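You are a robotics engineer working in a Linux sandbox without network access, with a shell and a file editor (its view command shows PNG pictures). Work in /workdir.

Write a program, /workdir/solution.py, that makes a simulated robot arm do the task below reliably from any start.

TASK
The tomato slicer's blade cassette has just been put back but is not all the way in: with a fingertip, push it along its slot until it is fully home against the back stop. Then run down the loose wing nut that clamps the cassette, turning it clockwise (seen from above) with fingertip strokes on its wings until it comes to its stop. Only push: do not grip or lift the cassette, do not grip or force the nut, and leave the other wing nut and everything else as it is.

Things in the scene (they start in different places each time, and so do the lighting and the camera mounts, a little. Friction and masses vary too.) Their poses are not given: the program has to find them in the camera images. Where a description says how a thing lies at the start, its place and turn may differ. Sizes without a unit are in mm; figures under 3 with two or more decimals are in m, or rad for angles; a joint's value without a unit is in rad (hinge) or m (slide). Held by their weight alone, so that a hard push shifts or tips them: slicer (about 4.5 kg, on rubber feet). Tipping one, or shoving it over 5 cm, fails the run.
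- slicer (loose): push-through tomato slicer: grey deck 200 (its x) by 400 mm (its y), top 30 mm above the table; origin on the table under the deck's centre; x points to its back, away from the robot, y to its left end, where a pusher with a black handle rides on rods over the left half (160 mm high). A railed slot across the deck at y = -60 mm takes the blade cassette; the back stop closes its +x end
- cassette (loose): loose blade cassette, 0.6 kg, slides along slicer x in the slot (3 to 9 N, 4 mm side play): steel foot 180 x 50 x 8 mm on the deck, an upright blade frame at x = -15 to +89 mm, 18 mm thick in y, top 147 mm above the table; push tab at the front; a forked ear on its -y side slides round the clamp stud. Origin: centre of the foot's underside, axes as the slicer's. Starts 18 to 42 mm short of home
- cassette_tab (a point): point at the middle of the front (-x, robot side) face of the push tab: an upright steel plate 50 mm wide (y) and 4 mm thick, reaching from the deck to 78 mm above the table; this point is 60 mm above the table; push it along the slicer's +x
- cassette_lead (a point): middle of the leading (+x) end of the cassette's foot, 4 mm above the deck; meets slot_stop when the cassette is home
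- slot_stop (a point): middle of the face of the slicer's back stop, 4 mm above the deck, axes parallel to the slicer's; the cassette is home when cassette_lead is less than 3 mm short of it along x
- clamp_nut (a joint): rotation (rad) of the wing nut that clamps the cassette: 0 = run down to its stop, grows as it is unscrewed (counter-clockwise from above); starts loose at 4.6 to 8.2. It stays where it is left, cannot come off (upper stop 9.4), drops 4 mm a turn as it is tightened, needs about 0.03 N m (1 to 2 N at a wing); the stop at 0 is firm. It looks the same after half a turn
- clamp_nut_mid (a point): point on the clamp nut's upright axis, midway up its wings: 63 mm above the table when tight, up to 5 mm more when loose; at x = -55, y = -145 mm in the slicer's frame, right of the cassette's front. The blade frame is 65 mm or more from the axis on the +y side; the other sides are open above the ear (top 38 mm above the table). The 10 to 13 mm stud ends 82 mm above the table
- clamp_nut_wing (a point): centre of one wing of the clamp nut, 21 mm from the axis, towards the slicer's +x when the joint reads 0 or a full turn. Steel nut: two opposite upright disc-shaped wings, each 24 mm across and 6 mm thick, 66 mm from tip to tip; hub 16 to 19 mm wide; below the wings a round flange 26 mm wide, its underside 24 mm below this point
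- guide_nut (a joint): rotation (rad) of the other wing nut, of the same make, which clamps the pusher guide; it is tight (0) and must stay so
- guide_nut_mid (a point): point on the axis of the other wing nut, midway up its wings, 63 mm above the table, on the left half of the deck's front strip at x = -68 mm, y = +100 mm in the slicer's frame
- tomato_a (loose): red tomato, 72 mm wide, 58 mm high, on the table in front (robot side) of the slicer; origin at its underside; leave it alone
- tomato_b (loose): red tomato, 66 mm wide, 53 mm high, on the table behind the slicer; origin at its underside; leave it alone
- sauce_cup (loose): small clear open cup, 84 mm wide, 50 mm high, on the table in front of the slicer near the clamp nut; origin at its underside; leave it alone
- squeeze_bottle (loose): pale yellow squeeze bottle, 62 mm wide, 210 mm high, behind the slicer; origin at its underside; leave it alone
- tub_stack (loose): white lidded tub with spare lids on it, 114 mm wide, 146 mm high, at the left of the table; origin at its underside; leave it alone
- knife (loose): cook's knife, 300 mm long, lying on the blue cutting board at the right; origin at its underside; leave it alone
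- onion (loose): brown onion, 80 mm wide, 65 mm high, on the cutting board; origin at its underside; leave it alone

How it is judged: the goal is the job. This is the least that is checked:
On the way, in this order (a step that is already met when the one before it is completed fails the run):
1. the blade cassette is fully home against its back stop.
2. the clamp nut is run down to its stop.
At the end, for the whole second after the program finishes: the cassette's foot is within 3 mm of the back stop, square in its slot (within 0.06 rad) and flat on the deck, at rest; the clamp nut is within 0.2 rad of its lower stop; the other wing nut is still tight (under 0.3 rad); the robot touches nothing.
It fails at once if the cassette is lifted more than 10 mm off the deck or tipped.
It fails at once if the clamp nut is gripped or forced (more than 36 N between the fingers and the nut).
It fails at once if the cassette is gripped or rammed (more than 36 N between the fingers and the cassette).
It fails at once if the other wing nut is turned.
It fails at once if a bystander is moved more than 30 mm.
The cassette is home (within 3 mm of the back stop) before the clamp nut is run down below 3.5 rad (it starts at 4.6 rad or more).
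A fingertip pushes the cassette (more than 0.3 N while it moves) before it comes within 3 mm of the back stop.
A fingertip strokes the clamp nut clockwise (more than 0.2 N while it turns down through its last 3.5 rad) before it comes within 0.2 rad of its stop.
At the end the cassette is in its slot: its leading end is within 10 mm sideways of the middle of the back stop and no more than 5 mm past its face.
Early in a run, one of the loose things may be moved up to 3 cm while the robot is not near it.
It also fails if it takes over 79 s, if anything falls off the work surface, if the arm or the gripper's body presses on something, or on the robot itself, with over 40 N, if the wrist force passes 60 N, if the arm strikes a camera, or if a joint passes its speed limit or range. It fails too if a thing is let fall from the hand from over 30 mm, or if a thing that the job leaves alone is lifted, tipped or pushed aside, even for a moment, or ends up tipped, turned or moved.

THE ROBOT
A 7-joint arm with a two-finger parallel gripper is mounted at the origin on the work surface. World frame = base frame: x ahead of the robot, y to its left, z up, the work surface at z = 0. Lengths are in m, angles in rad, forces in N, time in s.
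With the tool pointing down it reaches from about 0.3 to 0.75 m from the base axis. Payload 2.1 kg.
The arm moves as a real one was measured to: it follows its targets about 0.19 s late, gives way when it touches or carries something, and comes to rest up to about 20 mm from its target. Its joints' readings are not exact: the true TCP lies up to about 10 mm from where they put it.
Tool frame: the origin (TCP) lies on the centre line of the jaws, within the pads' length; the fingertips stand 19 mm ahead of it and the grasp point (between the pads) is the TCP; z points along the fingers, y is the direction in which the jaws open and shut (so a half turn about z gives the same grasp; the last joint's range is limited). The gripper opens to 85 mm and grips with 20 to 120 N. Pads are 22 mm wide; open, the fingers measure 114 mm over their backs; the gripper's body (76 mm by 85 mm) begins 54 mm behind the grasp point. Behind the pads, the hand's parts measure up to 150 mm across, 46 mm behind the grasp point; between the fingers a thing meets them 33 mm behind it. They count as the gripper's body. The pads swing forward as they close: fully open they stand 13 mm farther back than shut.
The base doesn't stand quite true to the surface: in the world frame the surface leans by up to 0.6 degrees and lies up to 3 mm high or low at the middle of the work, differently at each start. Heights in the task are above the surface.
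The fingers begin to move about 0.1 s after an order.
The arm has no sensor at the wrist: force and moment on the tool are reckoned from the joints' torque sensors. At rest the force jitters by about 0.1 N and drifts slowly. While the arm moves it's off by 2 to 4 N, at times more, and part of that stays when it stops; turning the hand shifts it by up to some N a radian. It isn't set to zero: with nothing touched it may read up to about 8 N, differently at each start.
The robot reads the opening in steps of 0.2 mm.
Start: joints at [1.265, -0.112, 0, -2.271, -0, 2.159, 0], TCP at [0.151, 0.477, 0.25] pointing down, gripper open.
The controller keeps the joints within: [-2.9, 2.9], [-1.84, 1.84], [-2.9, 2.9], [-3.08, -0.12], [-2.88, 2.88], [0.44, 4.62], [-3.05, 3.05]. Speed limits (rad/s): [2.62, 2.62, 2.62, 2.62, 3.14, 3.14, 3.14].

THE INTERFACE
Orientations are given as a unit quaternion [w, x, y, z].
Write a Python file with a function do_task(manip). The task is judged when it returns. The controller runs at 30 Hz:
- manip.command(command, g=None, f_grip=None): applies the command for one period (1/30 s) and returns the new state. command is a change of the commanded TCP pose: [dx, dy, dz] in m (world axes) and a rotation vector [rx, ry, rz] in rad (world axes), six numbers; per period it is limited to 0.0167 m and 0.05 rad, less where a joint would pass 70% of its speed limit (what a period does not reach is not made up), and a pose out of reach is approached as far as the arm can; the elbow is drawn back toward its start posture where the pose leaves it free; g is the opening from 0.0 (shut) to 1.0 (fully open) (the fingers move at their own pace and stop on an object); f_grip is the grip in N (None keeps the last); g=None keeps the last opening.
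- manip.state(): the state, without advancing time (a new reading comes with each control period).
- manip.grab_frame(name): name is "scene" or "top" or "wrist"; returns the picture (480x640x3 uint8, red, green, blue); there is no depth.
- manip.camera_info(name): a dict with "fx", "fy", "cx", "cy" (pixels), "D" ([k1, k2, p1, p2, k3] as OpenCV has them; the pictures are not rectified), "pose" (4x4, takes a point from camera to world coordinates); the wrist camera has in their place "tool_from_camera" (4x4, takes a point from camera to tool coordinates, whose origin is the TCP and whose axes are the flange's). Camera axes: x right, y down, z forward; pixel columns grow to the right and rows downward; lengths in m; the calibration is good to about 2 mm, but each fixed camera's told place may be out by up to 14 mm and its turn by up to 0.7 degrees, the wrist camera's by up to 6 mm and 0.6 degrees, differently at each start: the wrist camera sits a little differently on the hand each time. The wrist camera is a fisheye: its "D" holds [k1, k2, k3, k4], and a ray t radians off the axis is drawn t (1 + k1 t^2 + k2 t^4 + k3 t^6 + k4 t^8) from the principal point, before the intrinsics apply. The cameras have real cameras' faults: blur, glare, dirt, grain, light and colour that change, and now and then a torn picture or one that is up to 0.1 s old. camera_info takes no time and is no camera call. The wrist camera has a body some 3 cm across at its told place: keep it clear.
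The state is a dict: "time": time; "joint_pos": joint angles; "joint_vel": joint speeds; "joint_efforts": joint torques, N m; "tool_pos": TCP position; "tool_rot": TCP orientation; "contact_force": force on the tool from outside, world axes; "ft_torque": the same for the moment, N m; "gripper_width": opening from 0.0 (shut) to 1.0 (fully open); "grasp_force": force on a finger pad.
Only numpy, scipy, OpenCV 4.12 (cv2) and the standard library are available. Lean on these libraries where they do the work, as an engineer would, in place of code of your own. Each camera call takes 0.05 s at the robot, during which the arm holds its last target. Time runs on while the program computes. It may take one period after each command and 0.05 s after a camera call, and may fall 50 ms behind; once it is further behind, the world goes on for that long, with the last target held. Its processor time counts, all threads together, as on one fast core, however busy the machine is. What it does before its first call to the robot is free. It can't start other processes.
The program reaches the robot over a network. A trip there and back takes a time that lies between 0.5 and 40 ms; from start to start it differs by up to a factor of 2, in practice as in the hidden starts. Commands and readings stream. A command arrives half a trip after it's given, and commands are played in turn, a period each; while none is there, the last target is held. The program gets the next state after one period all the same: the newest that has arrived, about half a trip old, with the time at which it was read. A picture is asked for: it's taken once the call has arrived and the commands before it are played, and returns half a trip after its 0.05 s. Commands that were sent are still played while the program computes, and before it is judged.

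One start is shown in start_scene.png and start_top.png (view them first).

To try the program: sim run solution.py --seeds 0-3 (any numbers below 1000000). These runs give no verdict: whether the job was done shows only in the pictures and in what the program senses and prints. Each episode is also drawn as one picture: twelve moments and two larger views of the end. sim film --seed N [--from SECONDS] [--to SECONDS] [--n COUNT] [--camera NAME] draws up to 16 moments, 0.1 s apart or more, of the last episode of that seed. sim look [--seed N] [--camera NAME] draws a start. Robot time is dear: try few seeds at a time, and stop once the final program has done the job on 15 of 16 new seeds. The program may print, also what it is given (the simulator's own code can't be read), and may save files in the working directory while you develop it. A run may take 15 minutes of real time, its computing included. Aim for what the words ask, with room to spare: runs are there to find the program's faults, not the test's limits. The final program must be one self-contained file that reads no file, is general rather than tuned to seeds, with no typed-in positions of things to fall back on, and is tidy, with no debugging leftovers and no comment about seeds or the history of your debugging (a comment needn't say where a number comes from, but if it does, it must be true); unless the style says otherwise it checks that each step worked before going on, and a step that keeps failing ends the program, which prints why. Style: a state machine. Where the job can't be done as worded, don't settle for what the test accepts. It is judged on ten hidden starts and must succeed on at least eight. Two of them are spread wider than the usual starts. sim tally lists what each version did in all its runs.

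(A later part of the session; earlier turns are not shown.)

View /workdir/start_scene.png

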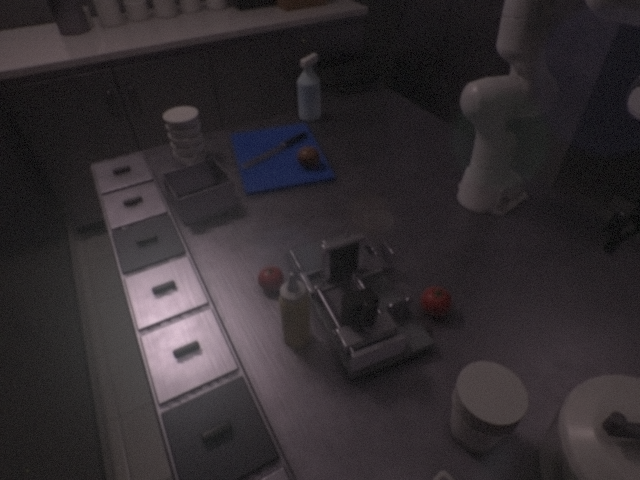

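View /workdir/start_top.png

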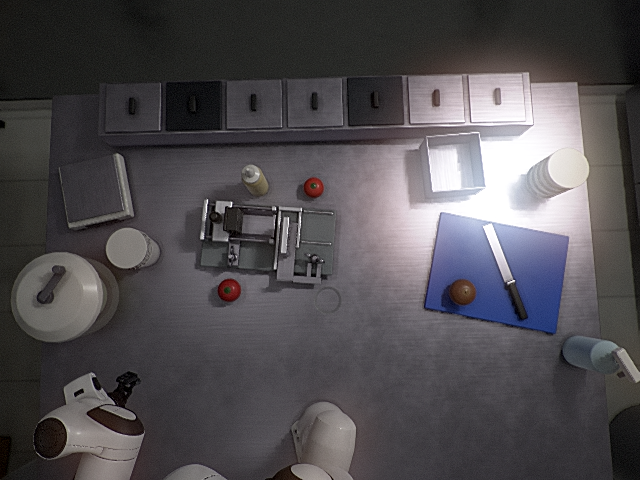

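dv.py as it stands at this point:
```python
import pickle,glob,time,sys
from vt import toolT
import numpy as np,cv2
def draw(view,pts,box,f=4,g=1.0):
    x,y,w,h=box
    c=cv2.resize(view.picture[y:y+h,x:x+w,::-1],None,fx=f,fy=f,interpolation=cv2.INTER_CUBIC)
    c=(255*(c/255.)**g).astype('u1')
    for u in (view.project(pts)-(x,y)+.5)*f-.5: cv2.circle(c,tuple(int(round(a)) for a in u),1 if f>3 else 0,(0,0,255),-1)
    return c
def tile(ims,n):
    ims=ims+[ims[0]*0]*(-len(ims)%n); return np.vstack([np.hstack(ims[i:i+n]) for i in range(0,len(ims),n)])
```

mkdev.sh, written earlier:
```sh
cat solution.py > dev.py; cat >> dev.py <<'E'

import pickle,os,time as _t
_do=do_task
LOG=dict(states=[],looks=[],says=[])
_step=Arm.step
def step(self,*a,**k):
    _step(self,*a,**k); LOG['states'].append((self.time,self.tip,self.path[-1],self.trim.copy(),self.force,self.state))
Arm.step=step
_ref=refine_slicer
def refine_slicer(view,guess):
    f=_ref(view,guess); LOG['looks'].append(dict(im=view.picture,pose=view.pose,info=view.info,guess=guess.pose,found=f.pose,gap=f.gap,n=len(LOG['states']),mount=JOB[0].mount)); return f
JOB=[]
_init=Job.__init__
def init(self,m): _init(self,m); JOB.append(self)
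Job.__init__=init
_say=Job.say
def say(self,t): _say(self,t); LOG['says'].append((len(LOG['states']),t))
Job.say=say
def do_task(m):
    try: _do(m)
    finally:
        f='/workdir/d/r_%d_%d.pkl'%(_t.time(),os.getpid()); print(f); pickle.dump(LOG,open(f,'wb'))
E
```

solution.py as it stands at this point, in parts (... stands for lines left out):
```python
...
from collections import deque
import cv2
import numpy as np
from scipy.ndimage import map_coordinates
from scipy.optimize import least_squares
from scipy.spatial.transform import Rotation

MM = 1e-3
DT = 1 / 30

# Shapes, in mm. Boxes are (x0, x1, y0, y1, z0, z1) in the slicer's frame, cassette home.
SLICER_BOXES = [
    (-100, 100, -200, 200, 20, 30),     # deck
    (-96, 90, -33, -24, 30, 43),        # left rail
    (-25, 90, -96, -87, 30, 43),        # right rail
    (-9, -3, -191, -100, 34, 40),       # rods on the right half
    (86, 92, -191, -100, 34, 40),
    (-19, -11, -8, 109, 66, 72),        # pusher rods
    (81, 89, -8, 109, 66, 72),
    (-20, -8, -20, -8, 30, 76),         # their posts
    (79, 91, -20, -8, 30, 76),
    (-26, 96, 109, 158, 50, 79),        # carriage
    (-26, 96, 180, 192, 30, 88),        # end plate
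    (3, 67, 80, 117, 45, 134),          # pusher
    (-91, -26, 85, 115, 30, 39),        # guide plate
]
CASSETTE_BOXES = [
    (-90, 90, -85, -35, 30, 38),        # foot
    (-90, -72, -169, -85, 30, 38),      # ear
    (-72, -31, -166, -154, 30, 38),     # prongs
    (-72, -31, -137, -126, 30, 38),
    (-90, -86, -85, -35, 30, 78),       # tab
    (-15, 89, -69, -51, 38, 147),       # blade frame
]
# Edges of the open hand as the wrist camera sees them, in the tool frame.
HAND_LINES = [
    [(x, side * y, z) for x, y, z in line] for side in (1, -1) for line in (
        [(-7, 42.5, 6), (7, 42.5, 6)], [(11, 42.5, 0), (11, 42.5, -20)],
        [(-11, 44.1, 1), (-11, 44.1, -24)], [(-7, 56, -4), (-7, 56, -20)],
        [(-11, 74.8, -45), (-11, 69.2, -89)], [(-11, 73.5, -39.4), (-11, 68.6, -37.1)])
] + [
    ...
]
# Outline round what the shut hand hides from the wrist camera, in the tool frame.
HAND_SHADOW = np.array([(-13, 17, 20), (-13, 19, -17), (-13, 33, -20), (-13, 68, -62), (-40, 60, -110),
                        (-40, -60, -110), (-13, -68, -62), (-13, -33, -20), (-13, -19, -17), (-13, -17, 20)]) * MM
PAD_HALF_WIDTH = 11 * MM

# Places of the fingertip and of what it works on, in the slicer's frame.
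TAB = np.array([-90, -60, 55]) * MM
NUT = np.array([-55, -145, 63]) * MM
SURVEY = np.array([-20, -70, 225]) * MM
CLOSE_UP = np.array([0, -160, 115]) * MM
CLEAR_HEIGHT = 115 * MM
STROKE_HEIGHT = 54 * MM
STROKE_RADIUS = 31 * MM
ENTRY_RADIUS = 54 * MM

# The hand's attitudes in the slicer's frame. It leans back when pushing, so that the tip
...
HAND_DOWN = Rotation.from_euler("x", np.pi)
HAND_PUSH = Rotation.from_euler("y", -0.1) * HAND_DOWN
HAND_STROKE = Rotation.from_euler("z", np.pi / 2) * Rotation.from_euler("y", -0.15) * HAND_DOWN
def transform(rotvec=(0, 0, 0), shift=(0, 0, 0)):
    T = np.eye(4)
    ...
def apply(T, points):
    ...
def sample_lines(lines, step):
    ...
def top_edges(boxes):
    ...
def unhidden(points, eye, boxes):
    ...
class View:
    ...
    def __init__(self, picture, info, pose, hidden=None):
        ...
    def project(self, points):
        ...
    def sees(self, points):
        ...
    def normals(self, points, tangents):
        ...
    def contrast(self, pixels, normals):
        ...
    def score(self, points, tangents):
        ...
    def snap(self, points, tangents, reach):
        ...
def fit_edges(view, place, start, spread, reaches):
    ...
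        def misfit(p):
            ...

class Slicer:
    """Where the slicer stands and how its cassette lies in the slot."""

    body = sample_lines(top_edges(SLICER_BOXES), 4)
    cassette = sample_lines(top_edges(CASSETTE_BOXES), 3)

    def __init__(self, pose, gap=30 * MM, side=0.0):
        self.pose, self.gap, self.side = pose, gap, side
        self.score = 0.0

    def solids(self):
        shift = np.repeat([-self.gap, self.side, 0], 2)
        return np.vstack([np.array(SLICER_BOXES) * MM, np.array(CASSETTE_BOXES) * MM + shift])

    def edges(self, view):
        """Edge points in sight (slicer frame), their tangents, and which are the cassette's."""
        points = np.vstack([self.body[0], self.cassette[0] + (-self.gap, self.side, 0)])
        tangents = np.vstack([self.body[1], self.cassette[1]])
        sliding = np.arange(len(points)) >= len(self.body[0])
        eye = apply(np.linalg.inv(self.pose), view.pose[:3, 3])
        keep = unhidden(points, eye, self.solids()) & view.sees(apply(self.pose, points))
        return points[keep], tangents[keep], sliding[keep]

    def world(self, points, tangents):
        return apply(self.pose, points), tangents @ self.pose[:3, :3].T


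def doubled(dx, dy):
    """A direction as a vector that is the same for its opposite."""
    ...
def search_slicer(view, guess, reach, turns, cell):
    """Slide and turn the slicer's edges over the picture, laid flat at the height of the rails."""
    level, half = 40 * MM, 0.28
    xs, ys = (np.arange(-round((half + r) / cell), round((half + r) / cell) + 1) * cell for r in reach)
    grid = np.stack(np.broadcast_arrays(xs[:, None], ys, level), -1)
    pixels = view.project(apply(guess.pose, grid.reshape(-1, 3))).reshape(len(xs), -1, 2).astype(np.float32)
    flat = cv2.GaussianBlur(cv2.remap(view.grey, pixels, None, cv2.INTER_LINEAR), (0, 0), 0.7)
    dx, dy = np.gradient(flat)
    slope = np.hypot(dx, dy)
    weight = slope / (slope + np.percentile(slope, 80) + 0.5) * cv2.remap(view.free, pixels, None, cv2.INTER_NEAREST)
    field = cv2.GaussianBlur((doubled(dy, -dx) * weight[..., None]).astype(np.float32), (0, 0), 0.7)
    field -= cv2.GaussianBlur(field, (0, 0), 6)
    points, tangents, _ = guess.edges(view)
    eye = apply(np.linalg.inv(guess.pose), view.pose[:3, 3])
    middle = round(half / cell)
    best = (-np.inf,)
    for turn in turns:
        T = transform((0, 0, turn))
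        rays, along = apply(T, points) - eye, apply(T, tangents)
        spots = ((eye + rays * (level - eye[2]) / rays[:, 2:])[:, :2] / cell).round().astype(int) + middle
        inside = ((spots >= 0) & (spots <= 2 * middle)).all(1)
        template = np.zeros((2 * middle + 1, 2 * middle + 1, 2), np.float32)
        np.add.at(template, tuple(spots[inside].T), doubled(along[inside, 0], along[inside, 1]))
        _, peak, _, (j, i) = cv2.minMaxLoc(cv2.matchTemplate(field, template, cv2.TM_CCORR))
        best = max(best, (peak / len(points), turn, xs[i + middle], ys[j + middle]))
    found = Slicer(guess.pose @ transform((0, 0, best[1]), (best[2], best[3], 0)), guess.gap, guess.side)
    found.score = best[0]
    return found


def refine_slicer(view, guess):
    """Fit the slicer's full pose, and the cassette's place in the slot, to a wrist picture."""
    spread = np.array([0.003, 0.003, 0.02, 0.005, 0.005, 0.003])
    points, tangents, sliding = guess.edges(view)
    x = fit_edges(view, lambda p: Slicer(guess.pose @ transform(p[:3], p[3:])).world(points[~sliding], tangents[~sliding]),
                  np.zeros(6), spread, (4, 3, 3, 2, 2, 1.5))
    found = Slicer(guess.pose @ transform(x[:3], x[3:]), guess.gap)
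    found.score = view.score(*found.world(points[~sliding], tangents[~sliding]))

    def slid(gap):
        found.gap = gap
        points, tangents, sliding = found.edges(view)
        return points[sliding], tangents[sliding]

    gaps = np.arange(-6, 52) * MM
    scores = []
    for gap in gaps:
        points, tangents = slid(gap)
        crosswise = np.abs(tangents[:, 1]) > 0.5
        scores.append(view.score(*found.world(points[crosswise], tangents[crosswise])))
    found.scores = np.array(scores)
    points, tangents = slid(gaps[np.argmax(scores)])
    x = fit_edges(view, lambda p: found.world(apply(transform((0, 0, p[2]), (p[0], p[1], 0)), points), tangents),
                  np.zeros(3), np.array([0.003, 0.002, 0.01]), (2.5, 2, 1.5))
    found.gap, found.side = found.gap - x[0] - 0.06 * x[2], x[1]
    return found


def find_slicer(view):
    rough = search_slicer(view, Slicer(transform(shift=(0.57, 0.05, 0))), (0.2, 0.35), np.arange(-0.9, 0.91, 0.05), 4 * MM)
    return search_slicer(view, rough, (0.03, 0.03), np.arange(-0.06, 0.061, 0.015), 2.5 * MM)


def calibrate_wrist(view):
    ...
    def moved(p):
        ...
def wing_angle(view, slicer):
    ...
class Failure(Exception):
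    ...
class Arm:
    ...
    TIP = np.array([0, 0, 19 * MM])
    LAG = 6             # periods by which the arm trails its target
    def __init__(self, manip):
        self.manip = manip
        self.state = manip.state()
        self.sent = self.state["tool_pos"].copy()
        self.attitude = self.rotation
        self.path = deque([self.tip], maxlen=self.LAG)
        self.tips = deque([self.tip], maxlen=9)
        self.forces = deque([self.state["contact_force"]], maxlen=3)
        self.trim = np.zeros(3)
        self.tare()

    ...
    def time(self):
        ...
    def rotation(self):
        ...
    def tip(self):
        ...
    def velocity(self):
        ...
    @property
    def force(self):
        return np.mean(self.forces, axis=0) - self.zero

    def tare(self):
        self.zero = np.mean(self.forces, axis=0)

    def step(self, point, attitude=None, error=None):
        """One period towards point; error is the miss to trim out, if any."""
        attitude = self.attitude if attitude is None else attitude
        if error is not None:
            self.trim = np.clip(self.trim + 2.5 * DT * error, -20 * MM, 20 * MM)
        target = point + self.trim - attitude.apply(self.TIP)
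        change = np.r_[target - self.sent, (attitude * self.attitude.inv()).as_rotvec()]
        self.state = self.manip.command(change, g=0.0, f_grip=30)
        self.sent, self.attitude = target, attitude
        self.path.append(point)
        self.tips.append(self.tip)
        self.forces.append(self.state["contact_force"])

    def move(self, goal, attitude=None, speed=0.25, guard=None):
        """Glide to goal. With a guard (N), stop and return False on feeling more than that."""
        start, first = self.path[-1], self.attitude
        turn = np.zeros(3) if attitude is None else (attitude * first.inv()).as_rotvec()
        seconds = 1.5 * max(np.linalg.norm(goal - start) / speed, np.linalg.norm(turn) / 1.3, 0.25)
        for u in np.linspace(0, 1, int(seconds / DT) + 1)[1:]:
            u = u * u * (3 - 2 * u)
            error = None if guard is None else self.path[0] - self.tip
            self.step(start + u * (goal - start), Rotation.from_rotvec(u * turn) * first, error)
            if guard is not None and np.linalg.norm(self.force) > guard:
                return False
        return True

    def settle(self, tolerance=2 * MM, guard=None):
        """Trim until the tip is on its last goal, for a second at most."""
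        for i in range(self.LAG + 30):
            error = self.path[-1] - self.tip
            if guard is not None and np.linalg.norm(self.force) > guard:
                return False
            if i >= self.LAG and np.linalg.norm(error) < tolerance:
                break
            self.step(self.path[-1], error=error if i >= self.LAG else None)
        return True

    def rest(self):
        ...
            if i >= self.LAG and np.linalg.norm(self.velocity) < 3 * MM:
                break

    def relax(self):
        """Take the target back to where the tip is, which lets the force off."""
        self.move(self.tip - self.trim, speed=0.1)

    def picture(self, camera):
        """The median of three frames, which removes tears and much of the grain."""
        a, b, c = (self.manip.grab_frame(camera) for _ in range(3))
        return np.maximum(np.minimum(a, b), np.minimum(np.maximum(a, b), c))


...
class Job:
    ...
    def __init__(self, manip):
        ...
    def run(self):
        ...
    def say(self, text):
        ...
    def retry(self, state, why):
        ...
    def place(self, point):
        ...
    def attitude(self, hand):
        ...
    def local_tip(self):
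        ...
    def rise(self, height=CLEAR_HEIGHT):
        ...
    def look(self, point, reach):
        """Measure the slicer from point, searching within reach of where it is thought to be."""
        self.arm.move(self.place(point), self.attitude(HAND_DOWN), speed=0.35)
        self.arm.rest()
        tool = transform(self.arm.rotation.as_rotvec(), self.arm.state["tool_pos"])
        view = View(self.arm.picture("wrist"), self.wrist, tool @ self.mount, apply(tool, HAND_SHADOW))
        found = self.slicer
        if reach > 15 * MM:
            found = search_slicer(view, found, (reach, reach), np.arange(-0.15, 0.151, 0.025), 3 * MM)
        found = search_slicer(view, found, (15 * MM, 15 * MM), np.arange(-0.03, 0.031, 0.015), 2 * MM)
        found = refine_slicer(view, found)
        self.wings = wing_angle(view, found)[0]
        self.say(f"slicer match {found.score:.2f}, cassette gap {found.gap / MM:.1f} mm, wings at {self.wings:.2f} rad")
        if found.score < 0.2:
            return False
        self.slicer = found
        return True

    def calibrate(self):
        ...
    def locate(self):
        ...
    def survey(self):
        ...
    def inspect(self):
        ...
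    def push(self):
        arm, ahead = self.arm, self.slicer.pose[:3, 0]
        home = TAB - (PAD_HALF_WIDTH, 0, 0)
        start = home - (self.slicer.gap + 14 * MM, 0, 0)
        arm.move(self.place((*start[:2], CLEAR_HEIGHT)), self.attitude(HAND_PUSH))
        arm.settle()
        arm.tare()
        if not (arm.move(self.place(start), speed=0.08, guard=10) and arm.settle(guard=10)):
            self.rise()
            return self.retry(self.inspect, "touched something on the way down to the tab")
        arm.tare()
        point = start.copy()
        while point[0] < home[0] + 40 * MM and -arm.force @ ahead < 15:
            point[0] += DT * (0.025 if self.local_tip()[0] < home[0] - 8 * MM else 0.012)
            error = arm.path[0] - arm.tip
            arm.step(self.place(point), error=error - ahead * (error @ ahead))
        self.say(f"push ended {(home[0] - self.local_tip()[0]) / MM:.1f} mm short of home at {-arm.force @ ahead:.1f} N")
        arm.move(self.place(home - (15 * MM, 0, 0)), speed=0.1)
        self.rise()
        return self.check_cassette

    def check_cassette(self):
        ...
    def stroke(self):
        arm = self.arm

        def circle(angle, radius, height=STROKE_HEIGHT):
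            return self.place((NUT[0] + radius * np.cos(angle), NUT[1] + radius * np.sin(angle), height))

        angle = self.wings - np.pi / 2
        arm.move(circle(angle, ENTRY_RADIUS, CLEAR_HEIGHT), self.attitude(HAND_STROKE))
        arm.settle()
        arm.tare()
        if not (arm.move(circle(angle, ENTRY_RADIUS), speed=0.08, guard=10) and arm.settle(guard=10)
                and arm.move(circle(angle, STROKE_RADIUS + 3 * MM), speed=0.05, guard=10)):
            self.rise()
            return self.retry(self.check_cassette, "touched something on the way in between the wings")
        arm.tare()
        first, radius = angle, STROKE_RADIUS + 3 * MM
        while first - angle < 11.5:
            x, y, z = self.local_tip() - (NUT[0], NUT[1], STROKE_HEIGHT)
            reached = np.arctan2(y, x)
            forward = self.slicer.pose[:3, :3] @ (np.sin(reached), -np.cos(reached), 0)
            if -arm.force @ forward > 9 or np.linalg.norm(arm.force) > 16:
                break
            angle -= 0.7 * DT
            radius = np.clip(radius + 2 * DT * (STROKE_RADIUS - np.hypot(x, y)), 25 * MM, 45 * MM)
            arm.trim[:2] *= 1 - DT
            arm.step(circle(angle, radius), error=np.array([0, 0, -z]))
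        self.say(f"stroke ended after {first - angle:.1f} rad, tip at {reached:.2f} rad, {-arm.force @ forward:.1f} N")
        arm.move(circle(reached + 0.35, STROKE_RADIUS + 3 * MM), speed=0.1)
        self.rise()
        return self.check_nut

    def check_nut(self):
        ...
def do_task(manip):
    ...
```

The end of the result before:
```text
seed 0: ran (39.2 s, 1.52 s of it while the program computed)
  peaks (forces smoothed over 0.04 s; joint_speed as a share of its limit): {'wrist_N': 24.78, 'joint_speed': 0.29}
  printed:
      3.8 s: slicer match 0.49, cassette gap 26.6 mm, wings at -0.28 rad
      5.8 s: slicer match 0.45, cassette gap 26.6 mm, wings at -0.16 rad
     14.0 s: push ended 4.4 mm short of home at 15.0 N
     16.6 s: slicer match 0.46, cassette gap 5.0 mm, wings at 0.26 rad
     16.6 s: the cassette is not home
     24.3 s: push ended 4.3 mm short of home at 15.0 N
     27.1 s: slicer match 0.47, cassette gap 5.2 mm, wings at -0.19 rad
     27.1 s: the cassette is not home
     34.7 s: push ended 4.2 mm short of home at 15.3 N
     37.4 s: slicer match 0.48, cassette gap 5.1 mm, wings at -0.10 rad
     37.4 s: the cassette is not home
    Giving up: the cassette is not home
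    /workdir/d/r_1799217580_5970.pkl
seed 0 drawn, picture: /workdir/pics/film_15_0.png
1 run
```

```bash
cd /workdir; cat > lg.py <<'E'
from dv import *; import solution as S
f=sys.argv[1];t0,t1,st=float(sys.argv[2]),float(sys.argv[3]),int(sys.argv[4])
L=pickle.load(open(glob.glob(f'd/r_*{f}.pkl')[0],'rb'))
np.set_printoptions(suppress=True,precision=1,linewidth=200)
for i,(t,tip,goal,trim,F,s) in list(enumerate(L['states']))[::st]:
    if t0<=t<=t1:
        T=[l for l in L['looks'] if l['n']<=i][-1]['found'];I=np.linalg.inv(T);p=S.apply(I,tip)*1e3;g=S.apply(I,goal)*1e3;F=F@T[:3,:3]
        d=p[:2]-(-55,-145);a=np.arctan2(d[1],d[0]);e=d/np.hypot(*d)
        print(f'{t:.2f}',p,g-p,trim*1e3,'F',F, f'r {np.hypot(*d):.1f} a {a:.2f} Ft {-F[0]*e[1]+F[1]*e[0]:.1f} Fr {F[:2]@e:.1f}' if len(sys.argv)>5 else '')
E
python3 lg.py 5970 7 15.2 4; cat > t2.py <<'E'
from dv import *; import solution as S
L=pickle.load(open(glob.glob(f'd/r_*{sys.argv[1]}.pkl')[0],'rb'))
ims=[]
for l in L['looks'][1:3]:
    v=S.View(l['im'],l['info'],l['pose']);s=S.Slicer(l['found'],l['gap'])
    ims.append(draw(v,s.world(*s.edges(v)[:2])[0],(250,140,270,160),5,1.8))
cv2.imwrite('a.png',tile(ims,1))
for l in L['looks']: print(S.apply(l['found'],S.NUT).round(4),S.Rotation.from_matrix(l['found'][:3,:3]).as_rotvec().round(4))
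E
python3 t2.py 5970
```

View /workdir/a.png

```text
7.08 [-84.  -87.6 107.6] [-43.9  18.    7.7] [0. 0. 0.] F [ 7.7 -6.3 -0.2] 
7.21 [-110.7  -70.2  108.2] [-29.2   9.1   6.8] [0. 0. 0.] F [ 7.2 -5.3 -0.3] 
7.34 [-130.4  -59.5  108.9] [-11.2  -0.5   6.1] [0. 0. 0.] F [ 7.3 -6.1 -0.4] 
7.47 [-139.6  -56.7  109.9] [-2.  -3.3  5.1] [0. 0. 0.] F [ 7.6 -6.  -0.6] 
7.61 [-141.1  -57.4  110.7] [-0.5 -2.6  4.3] [-0.6 -0.8  1.6] F [ 8.6 -5.4 -0.4] 
7.74 [-141.   -57.3  111.2] [-0.5 -2.7  3.8] [-1.  -1.7  3. ] F [ 8.7 -5.  -0.7] 
7.88 [-140.8  -57.2  112. ] [-0.8 -2.8  3. ] [-1.5 -2.5  4.2] F [ 8.7 -4.9 -0.7] 
8.01 [-140.7  -57.1  113. ] [-0.9 -2.9  2. ] [-2.  -3.3  5.1] F [ 8.3 -5.3 -0.8] 
8.14 [-140.9  -57.2  114.1] [-0.7 -2.8  0.9] [-2.5 -4.2  5.6] F [ 8.3 -4.8 -0.6] 
8.28 [-141.2  -57.6  114.9] [-0.3 -2.4  0.1] [-2.9 -5.   5.8] F [ 7.8 -5.3 -0.3] 
8.41 [-141.5  -58.4  115.3] [-0.  -1.6 -0.5] [-3.2 -5.6  5.7] F [-0.1 -0.   0. ] 
8.54 [-141.8  -59.3  115.4] [ 0.2 -0.7 -4.2] [-3.3 -6.1  5.6] F [0.1 0.4 0.1] 
8.68 [-142.7  -60.5  114.6] [  1.1   0.5 -10.5] [-3.2 -6.2  5.3] F [0.  0.2 0.3] 
8.81 [-144.2  -61.9  112.4] [  2.6   1.9 -18. ] [-2.5 -6.   4.2] F [0.2 0.4 0.6] 
8.94 [-145.2  -63.   107.5] [  3.7   3.  -23.9] [-1.3 -5.5  1.5] F [-0.5 -0.1  1.4] 
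9.07 [-145.4  -63.7   97.6] [  3.8   3.7 -24.5] [ 0.2 -4.8 -2.2] F [-1.2 -1.3  1.5] 
9.21 [-144.7  -63.6   83.8] [  3.2   3.6 -20. ] [ 1.6 -4.  -5.6] F [-0.6 -0.4  1.7] 
9.34 [-144.9  -63.1   68.8] [  3.3   3.1 -11.4] [ 2.9 -3.1 -7.8] F [-0.2 -0.2  1.5] 
9.47 [-146.   -62.7   55.8] [ 4.4  2.7 -0.8] [ 4.3 -2.5 -8. ] F [-0.7 -0.7  0.4] 
9.61 [-146.7  -62.3   48. ] [5.1 2.3 7. ] [ 4.3 -2.5 -8. ] F [-0.8 -0.9  0.4] 
9.74 [-145.7  -61.6   46.1] [4.1 1.6 8.9] [ 5.2 -2.4 -6.5] F [-0.9 -1.7  0.8] 
9.88 [-144.   -60.7   47. ] [2.4 0.7 8. ] [ 6.4 -2.3 -3.7] F [-0.8 -1.7  1. ] 
10.01 [-141.8  -59.5   48.4] [ 0.2 -0.5  6.6] [ 6.9 -2.3 -1.2] F [-1.3 -2.1  0.8] 
10.14 [-139.8  -58.4   49.7] [-1.8 -1.6  5.3] [ 6.7 -2.6  0.9] F [-1.5 -0.8  0.6] 
10.28 [-138.6  -57.8   50.5] [-3.  -2.2  4.5] [ 5.8 -2.9  2.5] F [-1.  -1.1  0.1] 
10.41 [-138.3  -57.6   50.7] [-3.2 -2.4  4.3] [ 4.5 -3.4  4. ] F [-0.9 -1.2  0.3] 
10.54 [-138.2  -57.6   50.9] [-3.4 -2.4  4.1] [ 3.3 -3.9  5.4] F [-1.  -1.   0.2] 
10.68 [-137.5  -57.4   52. ] [-4.1 -2.6  3. ] [ 1.9 -4.4  6.6] F [-0.8 -1.1  0.1] 
10.81 [-136.6  -57.    53.6] [-1.7 -3.   1.4] [ 1.7 -5.2  7.4] F [-0.4  0.4  0.3] 
10.94 [-135.5  -57.4   54.8] [ 0.6 -2.6  0.2] [ 1.4 -6.2  7.8] F [-0.6  0.9  0.1] 
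11.07 [-134.3  -58.9   55.4] [ 2.7 -1.1 -0.4] [ 1.2 -6.9  7.7] F [-0.5  1.1 -0.6] 
11.21 [-132.6  -60.6   55.8] [ 4.3  0.6 -0.8] [ 1.2 -7.   7.6] F [-1.   0.7 -0.7] 
11.34 [-130.   -61.4   57. ] [ 5.1  1.4 -2. ] [ 1.3 -6.7  7.2] F [-1.7  0.5 -1.1] 
11.47 [-128.   -61.8   58.2] [ 6.4  1.8 -3.2] [ 1.4 -6.2  6.3] F [-1.7  0.8 -1.6] 
11.61 [-127.4  -62.    58.7] [ 9.1  2.  -3.7] [ 1.6 -5.6  5.2] F [-2.1  1.  -1.9] 
11.74 [-125.6  -61.8   58.8] [10.7  1.8 -3.8] [ 1.7 -4.9  3.9] F [-1.9  0.6 -1.6] 
11.88 [-122.4  -61.2   58.8] [10.8  1.2 -3.8] [ 1.9 -4.4  2.6] F [-1.6  0.5 -0.5] 
12.01 [-118.6  -60.4   58.7] [10.4  0.4 -3.7] [ 2.  -4.1  1.4] F [-1.4  0.4  0.5] 
12.14 [-115.   -59.8   58.5] [10.1 -0.2 -3.5] [ 2.  -4.1  0.2] F [-1.8  0.1  1.4] 
12.28 [-111.6  -59.9   57.8] [10.  -0.1 -2.8] [ 2.  -4.2 -0.9] F [-2.6  0.6  1.7] 
12.41 [-108.2  -59.9   56.7] [ 9.9 -0.1 -1.7] [ 2.  -4.2 -1.7] F [-3.1  0.8  2.2] 
12.54 [-106.1  -60.2   55.8] [ 9.5  0.2 -0.8] [ 2.  -4.2 -2.2] F [-5.1  1.5  5.3] 
12.68 [-106.1  -60.4   55.9] [11.   0.4 -0.9] [ 2.  -4.1 -2.4] F [-5.6  2.   4.9] 
12.81 [-106.   -60.5   55.9] [12.6  0.5 -0.9] [ 2.  -3.9 -2.7] F [-6.4  2.3  5.5] 
12.94 [-106.   -60.7   55.9] [14.1  0.7 -0.9] [ 2.1 -3.8 -3. ] F [-7.2  2.   6.2] 
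13.07 [-105.9  -60.8   55.9] [15.6  0.8 -0.9] [ 2.1 -3.5 -3.3] F [-7.8  1.9  6.9] 
13.21 [-105.8  -61.    55.9] [17.1  1.  -0.9] [ 2.2 -3.3 -3.6] F [-8.9  1.9  7.5] 
13.34 [-105.7  -61.1   55.9] [18.7  1.1 -0.9] [ 2.3 -2.9 -3.9] F [-10.    1.5   8. ] 
13.47 [-105.6  -61.2   55.9] [20.2  1.2 -0.9] [ 2.4 -2.6 -4.2] F [-11.6   1.6   8.7] 
13.61 [-105.6  -61.3   56. ] [21.7  1.3 -1. ] [ 2.5 -2.2 -4.6] F [-12.5   1.6   9.4] 
13.74 [-105.5  -61.4   56. ] [23.3  1.4 -1. ] [ 2.6 -1.8 -4.9] F [-13.2   1.3   9.8] 
13.88 [-105.5  -61.4   56. ] [24.8  1.4 -1. ] [ 2.7 -1.3 -5.2] F [-14.    1.2  10.5] 
14.01 [-105.4  -61.4   56. ] [25.5  1.4 -1. ] [ 2.8 -1.  -5.5] F [-15.3   1.   11.3] 
14.14 [-105.4  -61.4   56. ] [17.5  1.4 -1. ] [ 2.8 -1.  -5.5] F [-15.6   1.   11.5] 
14.28 [-105.5  -61.4   56. ] [ 4.4  1.4 -1. ] [ 2.8 -1.  -5.5] F [-14.3   0.2  11.3] 
14.41 [-106.1  -61.4   55.6] [-6.5  1.4 -0.6] [ 2.8 -1.  -5.5] F [-6.4  0.5  6.4] 
14.54 [-107.1  -61.3   53.8] [-8.8  1.3  1.8] [ 2.8 -1.  -5.5] F [-0.1  0.5  1.1] 
14.68 [-110.9  -61.6   50.8] [-3.3  1.3 15.5] [ 2.8 -1.  -5.5] F [ 0.7  0.4 -0.2] 
14.81 [-111.5  -61.3   51. ] [ 0.2  0.7 34. ] [ 2.8 -1.  -5.5] F [ 0.5  0.7 -0.7] 
14.94 [-108.3  -59.8   58.5] [-0.1 -1.2 45.2] [ 2.8 -1.  -5.5] F [ 0.2  0.2 -1.8] 
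15.07 [-105.6  -60.2   74. ] [-1.  -1.1 40.4] [ 2.8 -1.  -5.5] F [-1.5  0.4 -2. ] 
[ 0.5002 -0.0083  0.0643] [-0.0013 -0.0006 -0.2583]
[ 0.4944 -0.0034  0.0613] [-0.005  -0.0013 -0.2601]
[ 0.4949 -0.0026  0.0618] [-0.0073 -0.0015 -0.2607]
[ 0.4947 -0.0022  0.0623] [-0.009  -0.0018 -0.2614]
[ 0.4945 -0.0021  0.0625] [-0.0103 -0.0021 -0.2627]
```

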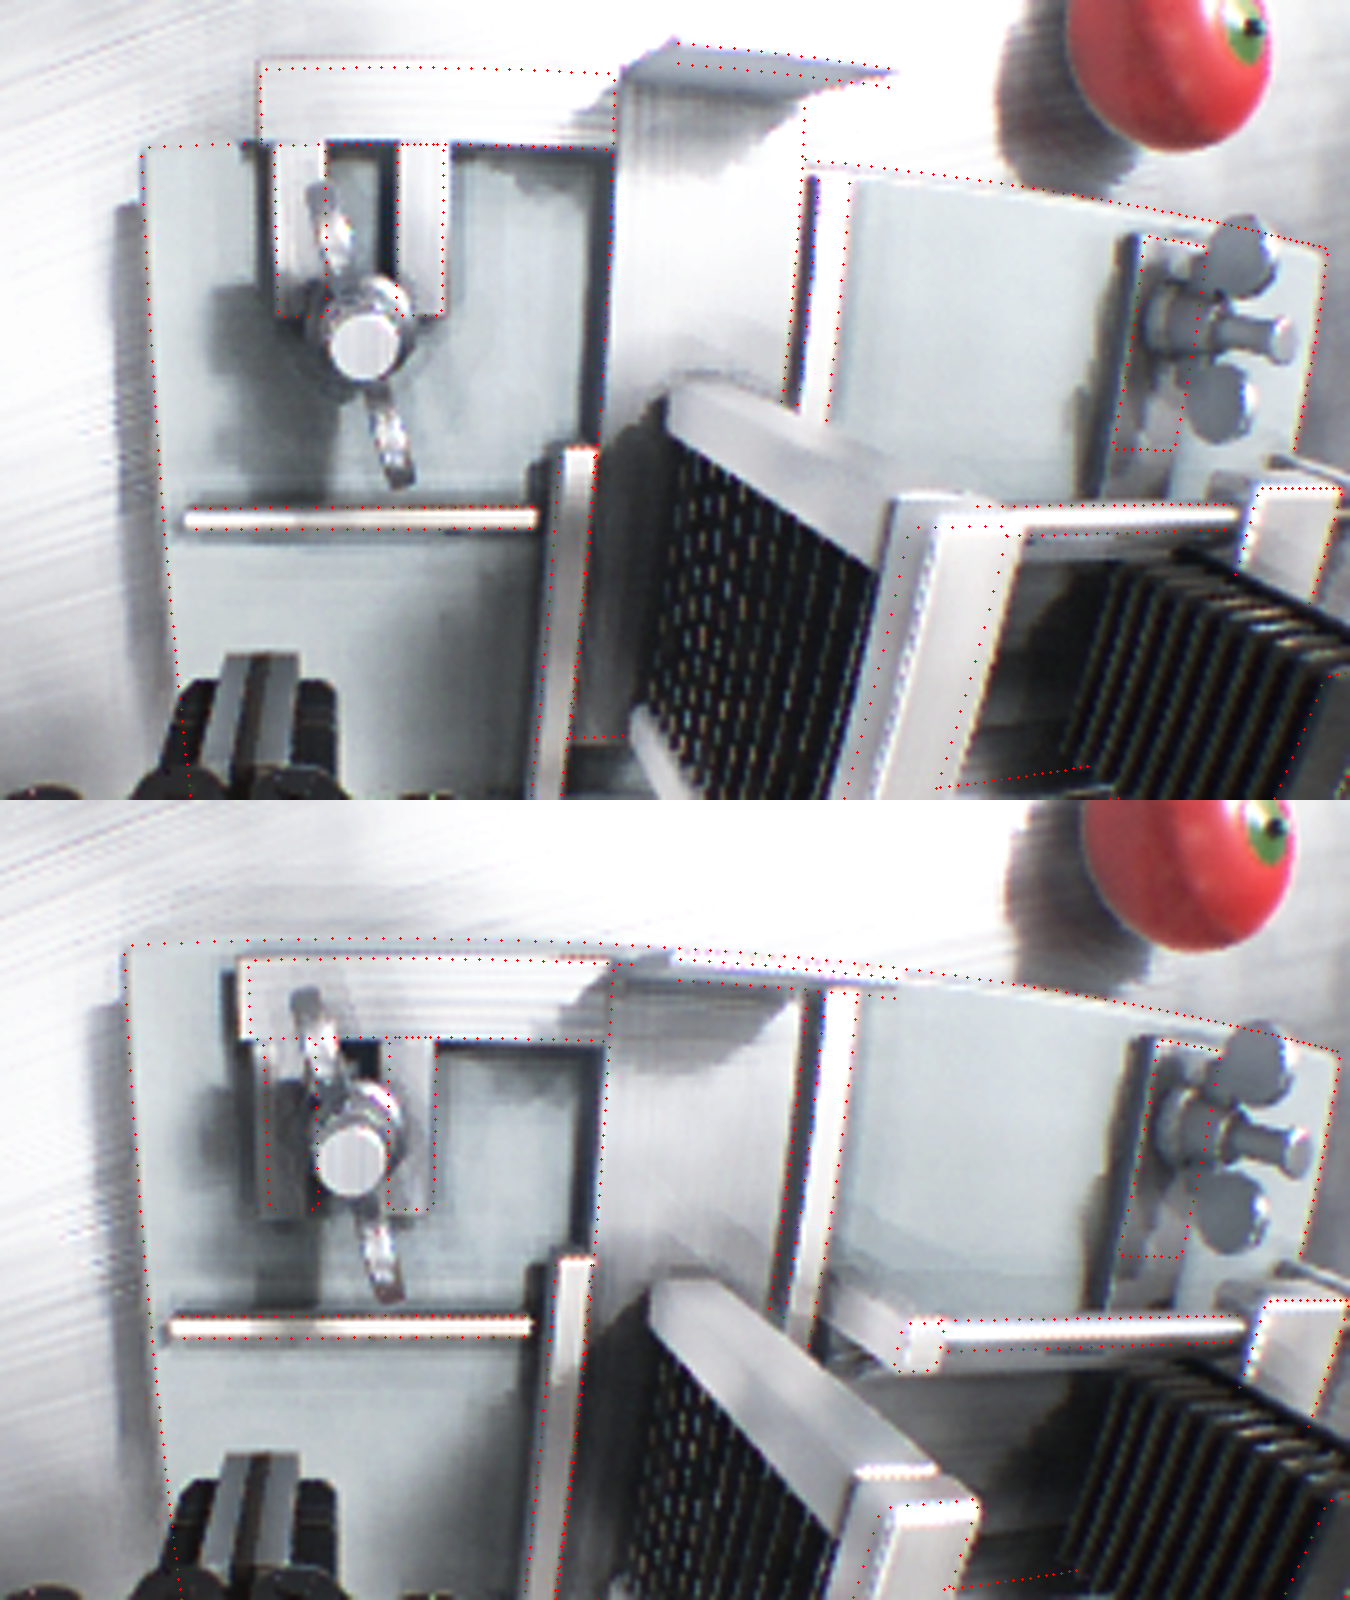

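```bash
cd /workdir; cat > t3.py <<'E'
from dv import *; from solution import *
np.set_printoptions(suppress=True,precision=1,linewidth=200)
L=pickle.load(open(glob.glob(f'd/r_*{sys.argv[1]}.pkl')[0],'rb'))
def ref(view,guess,tilt):
    spread=np.array([.02,.02,.03,.01,.01,.01,.01,.003,.01])
    pose=guess.pose@transform(shift=(0,-.06,.04))@transform((*tilt,0))@transform(shift=(0,.06,-.04))
    s=Slicer(pose,guess.gap)
    P,D,sl=s.edges(view)
    def place(p):
        Q=P.copy();Q[sl]=apply(transform((0,0,p[8]),(p[6],p[7],0)),P[sl]+(0,.06,0))-(0,.06,0)
        return Slicer(pose@transform(p[:3],p[3:6])).world(Q,D)
    x=fit_edges(view,place,np.zeros(9),spread,(4,4,3,3,2,2,1.5,1.5))
    T=pose@transform(x[:3],x[3:6]);return T,x[6:],view.score(*place(x)),place(x)[0]
ims=[]
for l in L['looks'][:3]:
    v=View(l['im'],l['info'],l['pose'],apply(l['pose']@np.linalg.inv(l['mount']),HAND_SHADOW));b=(0,)
    for tilt in [(0,0),(0,.02),(0,-.02),(.02,0),(-.02,0)]:
        t=time.process_time();T,c,sc,P=ref(v,Slicer(l['found'],l['gap']),tilt)
        print(tilt,apply(T,NUT)*1e3,Rotation.from_matrix(T[:3,:3]).as_rotvec()*1e3,c*1e3,round(sc,3),round(time.process_time()-t,2))
        if sc>b[0]:b=(sc,P)
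    ims.append(draw(v,b[1],(250,140,270,170),5,1.8))
cv2.imwrite('a.png',tile(ims[::2],1))
E
python3 t3.py 5970
```

View /workdir/a.png

```text
(0, 0) [498.6  -7.1  63.8] [  -8.8  -21.  -266.5] [  1.1  -1.7 -13.8] 0.504 0.14
(0, 0.02) [498.7  -7.1  64.1] [  -8.8  -17.7 -266. ] [  1.1  -1.7 -14.5] 0.503 0.15
(0, -0.02) [498.4  -7.1  63.6] [  -8.9  -23.8 -266.7] [  1.2  -1.7 -13.4] 0.499 0.15
(0.02, 0) [498.6  -7.2  63.6] [  -7.6  -21.1 -265.8] [  1.   -1.6 -13.6] 0.503 0.15
(-0.02, 0) [499.1  -7.5  63.6] [  -6.8  -18.  -263.1] [-0.1  0.5  3.4] 0.483 0.14
(0, 0) [492.7  -2.5  64.8] [ -27.5  -10.3 -266.7] [ 1.7 -0.1 -5.1] 0.464 0.12
(0, 0.02) [492.9  -2.7  65.1] [ -27.1   -6.1 -265.8] [ 1.5 -0.1 -5. ] 0.457 0.06
(0, -0.02) [492.5  -2.5  64.8] [ -27.5  -12.8 -266.8] [ 1.8 -0.1 -5.3] 0.464 0.06
(0.02, 0) [493.3  -2.8  62.5] [ -13.    -8.7 -264.4] [ 1.  -0.3 -6.6] 0.444 0.06
(-0.02, 0) [492.6  -2.4  64.9] [ -29.3  -10.7 -267.1] [ 1.7 -0.2 -5. ] 0.461 0.06
(0, 0) [493.9  -2.2  64.1] [ -20.9   -8.1 -263.6] [ 0.4 -1.   6.4] 0.47 0.07
(0, 0.02) [494.   -2.2  64.2] [ -20.7   -4.3 -263.8] [ 0.3 -0.9  7.6] 0.471 0.07
(0, -0.02) [493.8  -2.2  64. ] [ -21.2  -11.8 -263.9] [ 0.7 -1.   5.1] 0.472 0.06
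(0.02, 0) [493.9  -2.4  63.7] [ -16.6  -10.  -263. ] [ 0.5 -1.   5.5] 0.469 0.07
(-0.02, 0) [493.9  -2.   64.3] [ -24.8   -7.6 -264.6] [ 0.6 -1.   6.6] 0.472 0.07
```

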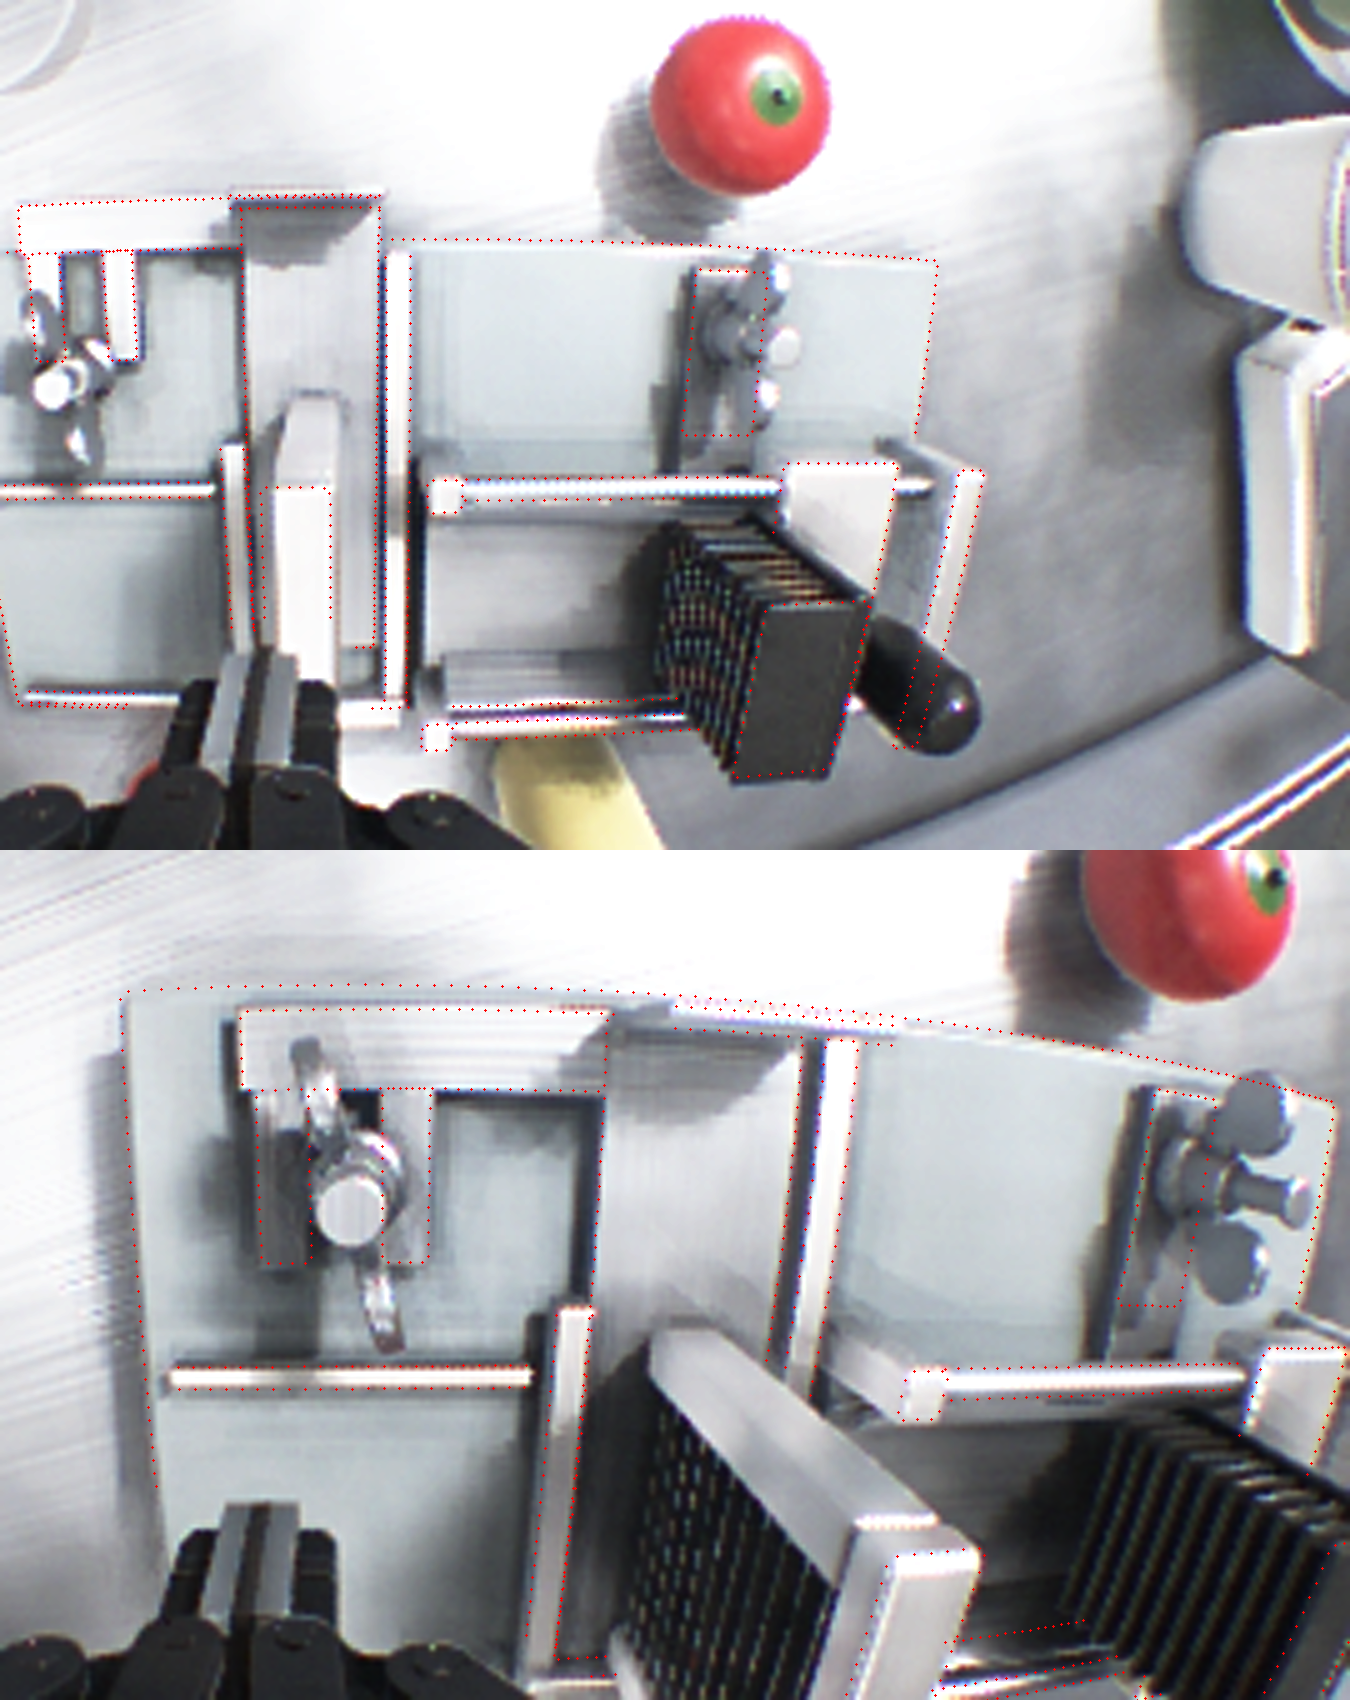

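```bash
cd /workdir; python3 - <<'E'
s=open('solution.py').read()
def rep(a,b,new):
    global s
    i=s.index(a);j=s.index(b,i);s=s[:i]+new+s[j:]
rep('CASSETTE_BOXES = [','# Edges of the open','''CASSETTE_BOXES = [
    (-95, 85, -85, -35, 30, 38),        # foot
    (-95, -77, -169, -85, 30, 38),      # ear
    (-77, -35, -166, -154, 30, 38),     # prongs
    (-77, -35, -137, -125, 30, 38),
    (-95, -91, -85, -35, 30, 78),       # tab
    (-20, 84, -69, -51, 38, 147),       # blade frame
]
''')
s=s.replace('TAB = np.array([-90,','TAB = np.array([-95,').replace('(-96, 90, -33','(-96, 85, -33').replace('(-25, 90, -96','(-25, 85, -96')
rep('def refine_slicer','def find_slicer','''def refine_slicer(view, guess):
    """Fit the slicer's full pose, and the cassette's place in the slot, to a wrist picture."""
    spread = np.array([0.01, 0.01, 0.03, 0.01, 0.01, 0.01, 0.005, 0.002, 0.01])
    points, tangents, sliding = guess.edges(view)
    points, tangents = points[~sliding], tangents[~sliding]
    x = fit_edges(view, lambda p: Slicer(guess.pose @ transform(p[:3], p[3:])).world(points, tangents),
                  np.zeros(6), spread[:6], (4, 4, 3, 3, 2, 2))
    pose = guess.pose @ transform(x[:3], x[3:])

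    def gap_score(gap):
        trial = Slicer(pose, gap)
        points, tangents, sliding = trial.edges(view)
        crosswise = sliding & (np.abs(tangents[:, 1]) > 0.5)
        return view.score(*trial.world(points[crosswise], tangents[crosswise]))

    gap = max(np.arange(-4, 50) * MM, key=gap_score)
    points, tangents, sliding = Slicer(pose, gap).edges(view)
    centre = np.array([0, TAB[1], 0])

    def place(p):
        moved = points.copy()
        moved[sliding] = apply(transform((0, 0, p[8]), centre + (p[6], p[7], 0)), points[sliding] - centre)
        return Slicer(pose @ transform(p[:3], p[3:6])).world(moved, tangents)

    x = fit_edges(view, place, np.zeros(9), spread, (3, 2.5, 2, 2, 1.5, 1.5))
    return Slicer(pose @ transform(x[:3], x[3:6]), gap - x[6], view.score(*place(x)))


''')
s=s.replace('''    def __init__(self, pose, gap=30 * MM, side=0.0):
        self.pose, self.gap, self.side = pose, gap, side
        self.score = 0.0
''','''    def __init__(self, pose, gap=30 * MM, score=0.0):
        self.pose, self.gap, self.score = pose, gap, score
''').replace('[-self.gap, self.side, 0]','[-self.gap, 0, 0]').replace('+ (-self.gap, self.side, 0)','- (self.gap, 0, 0)')
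rep('    found = Slicer(guess.pose @ transform((0, 0, best[1])','\n\ndef refine','''    score, turn, x, y = best
    return Slicer(guess.pose @ transform((0, 0, turn), (x, y, 0)), guess.gap, score)
''')
rep('    def step(self, point','        change =','''    def step(self, point, attitude=None, error=np.zeros(3)):
        """One period towards point; error is the miss to work against."""
        attitude = self.attitude if attitude is None else attitude
        self.trim = np.clip(self.trim + 1.2 * DT * error, -15 * MM, 15 * MM)
        self.nudge += 0.3 * (0.7 * error - self.nudge)
        target = point + self.trim + self.nudge - attitude.apply(self.TIP)
''')
s=s.replace('self.trim = np.zeros(3)\n','self.trim, self.nudge = np.zeros(3), np.zeros(3)\n')
s=s.replace('''            error = None if guard is None else self.path[0] - self.tip
            self.step(start + u * (goal - start), Rotation.from_rotvec(u * turn) * first, error)''','''            self.step(start + u * (goal - start), Rotation.from_rotvec(u * turn) * first)''')
rep('    def settle','    def rest','''    def settle(self, guard=np.inf):
        """Work the tip onto its goal, for a second at most; False on feeling more than guard (N)."""
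        for i in range(self.LAG + 30):
            error = self.path[-1] - self.tip
            if np.linalg.norm(self.force) > guard:
                return False
            if i >= self.LAG and np.linalg.norm(error) < 3 * MM:
                break
            self.step(self.path[-1], error=error * (i >= self.LAG))
        return True

''')
rep('    def relax','    def picture','')
s=s.replace('speed=0.25, guard=None','speed=0.25, guard=np.inf').replace('if guard is not None and np','if np').replace('"""Glide to goal. With a guard (N), stop and return False on feeling more than that."""','"""Glide to goal; stop and return False on feeling more than guard (N)."""')
s=s.replace('''        arm.settle()
        arm.tare()''','''        arm.rest()
        arm.tare()''')
rep('        while point[0] < home[0]','            error = arm.path[0]','''        while point[0] < home[0] + 35 * MM:
            short, resistance = home[0] - self.local_tip()[0], -arm.force @ ahead
            stalled = arm.velocity @ ahead < 2 * MM
            if (short < 4 * MM and stalled and resistance > 11) or np.linalg.norm(arm.force) > 19:
                break
            point[0] += DT * (0.025 if short > 6 * MM else 0.015)
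''')
s=s.replace('''        self.slicer = found
        return True''','''        self.slicer = found.levelled(self.arm.tip)
        return True''')
s=s.replace('''    def world(self, points''','''    def levelled(self, pivot):
        """Turned level about the fingertip: the slicer stands truer than the hand's attitude reads."""
        upright = transform(np.cross(self.pose[:3, 2], (0, 0, 1)), pivot) @ transform(shift=-pivot)
        return Slicer(upright @ self.pose, self.gap, self.score)

    def world(self, points''')
s=s.replace('CLOSE_UP = np.array([0,','CLOSE_UP = np.array([-5,')
open('solution.py','w').write(s)
E
sh mkdev.sh; cat >> dev.py <<'E'
_cn=Job.check_nut
def cn(self):
    r=_cn(self)
    self.arm.move(self.place(SURVEY)); self.look(np.array([.13,-.14,.2]),.03); self.look(np.array([.16,-.07,.23]),.03)
    return r
Job.check_nut=cn
E
sim run dev.py --seeds 1
```

```text
seed 1: ran (36.71 s, 2.0 s of it while the program computed)
  peaks (forces smoothed over 0.04 s; joint_speed as a share of its limit): {'wrist_N': 13.39, 'joint_speed': 0.49}
  printed:
      3.3 s: slicer match 0.49, cassette gap 29.3 mm, wings at 0.02 rad
      5.3 s: slicer match 0.47, cassette gap 28.9 mm, wings at -0.19 rad
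     12.8 s: push ended -7.6 mm short of home at 11.3 N
     15.8 s: slicer match 0.36, cassette gap -4.2 mm, wings at 0.53 rad
     26.8 s: stroke ended after 4.2 rad, tip at 2.01 rad, 9.3 N
     30.3 s: slicer match 0.51, cassette gap 0.4 mm, wings at -1.51 rad
     33.2 s: slicer match 0.46, cassette gap 0.5 mm, wings at -1.48 rad
     34.9 s: slicer match 0.51, cassette gap 1.0 mm, wings at -1.45 rad
    /workdir/d/r_1799217776_7560.pkl
seed 1 drawn, picture: /workdir/pics/film_16_1.png
1 run
```

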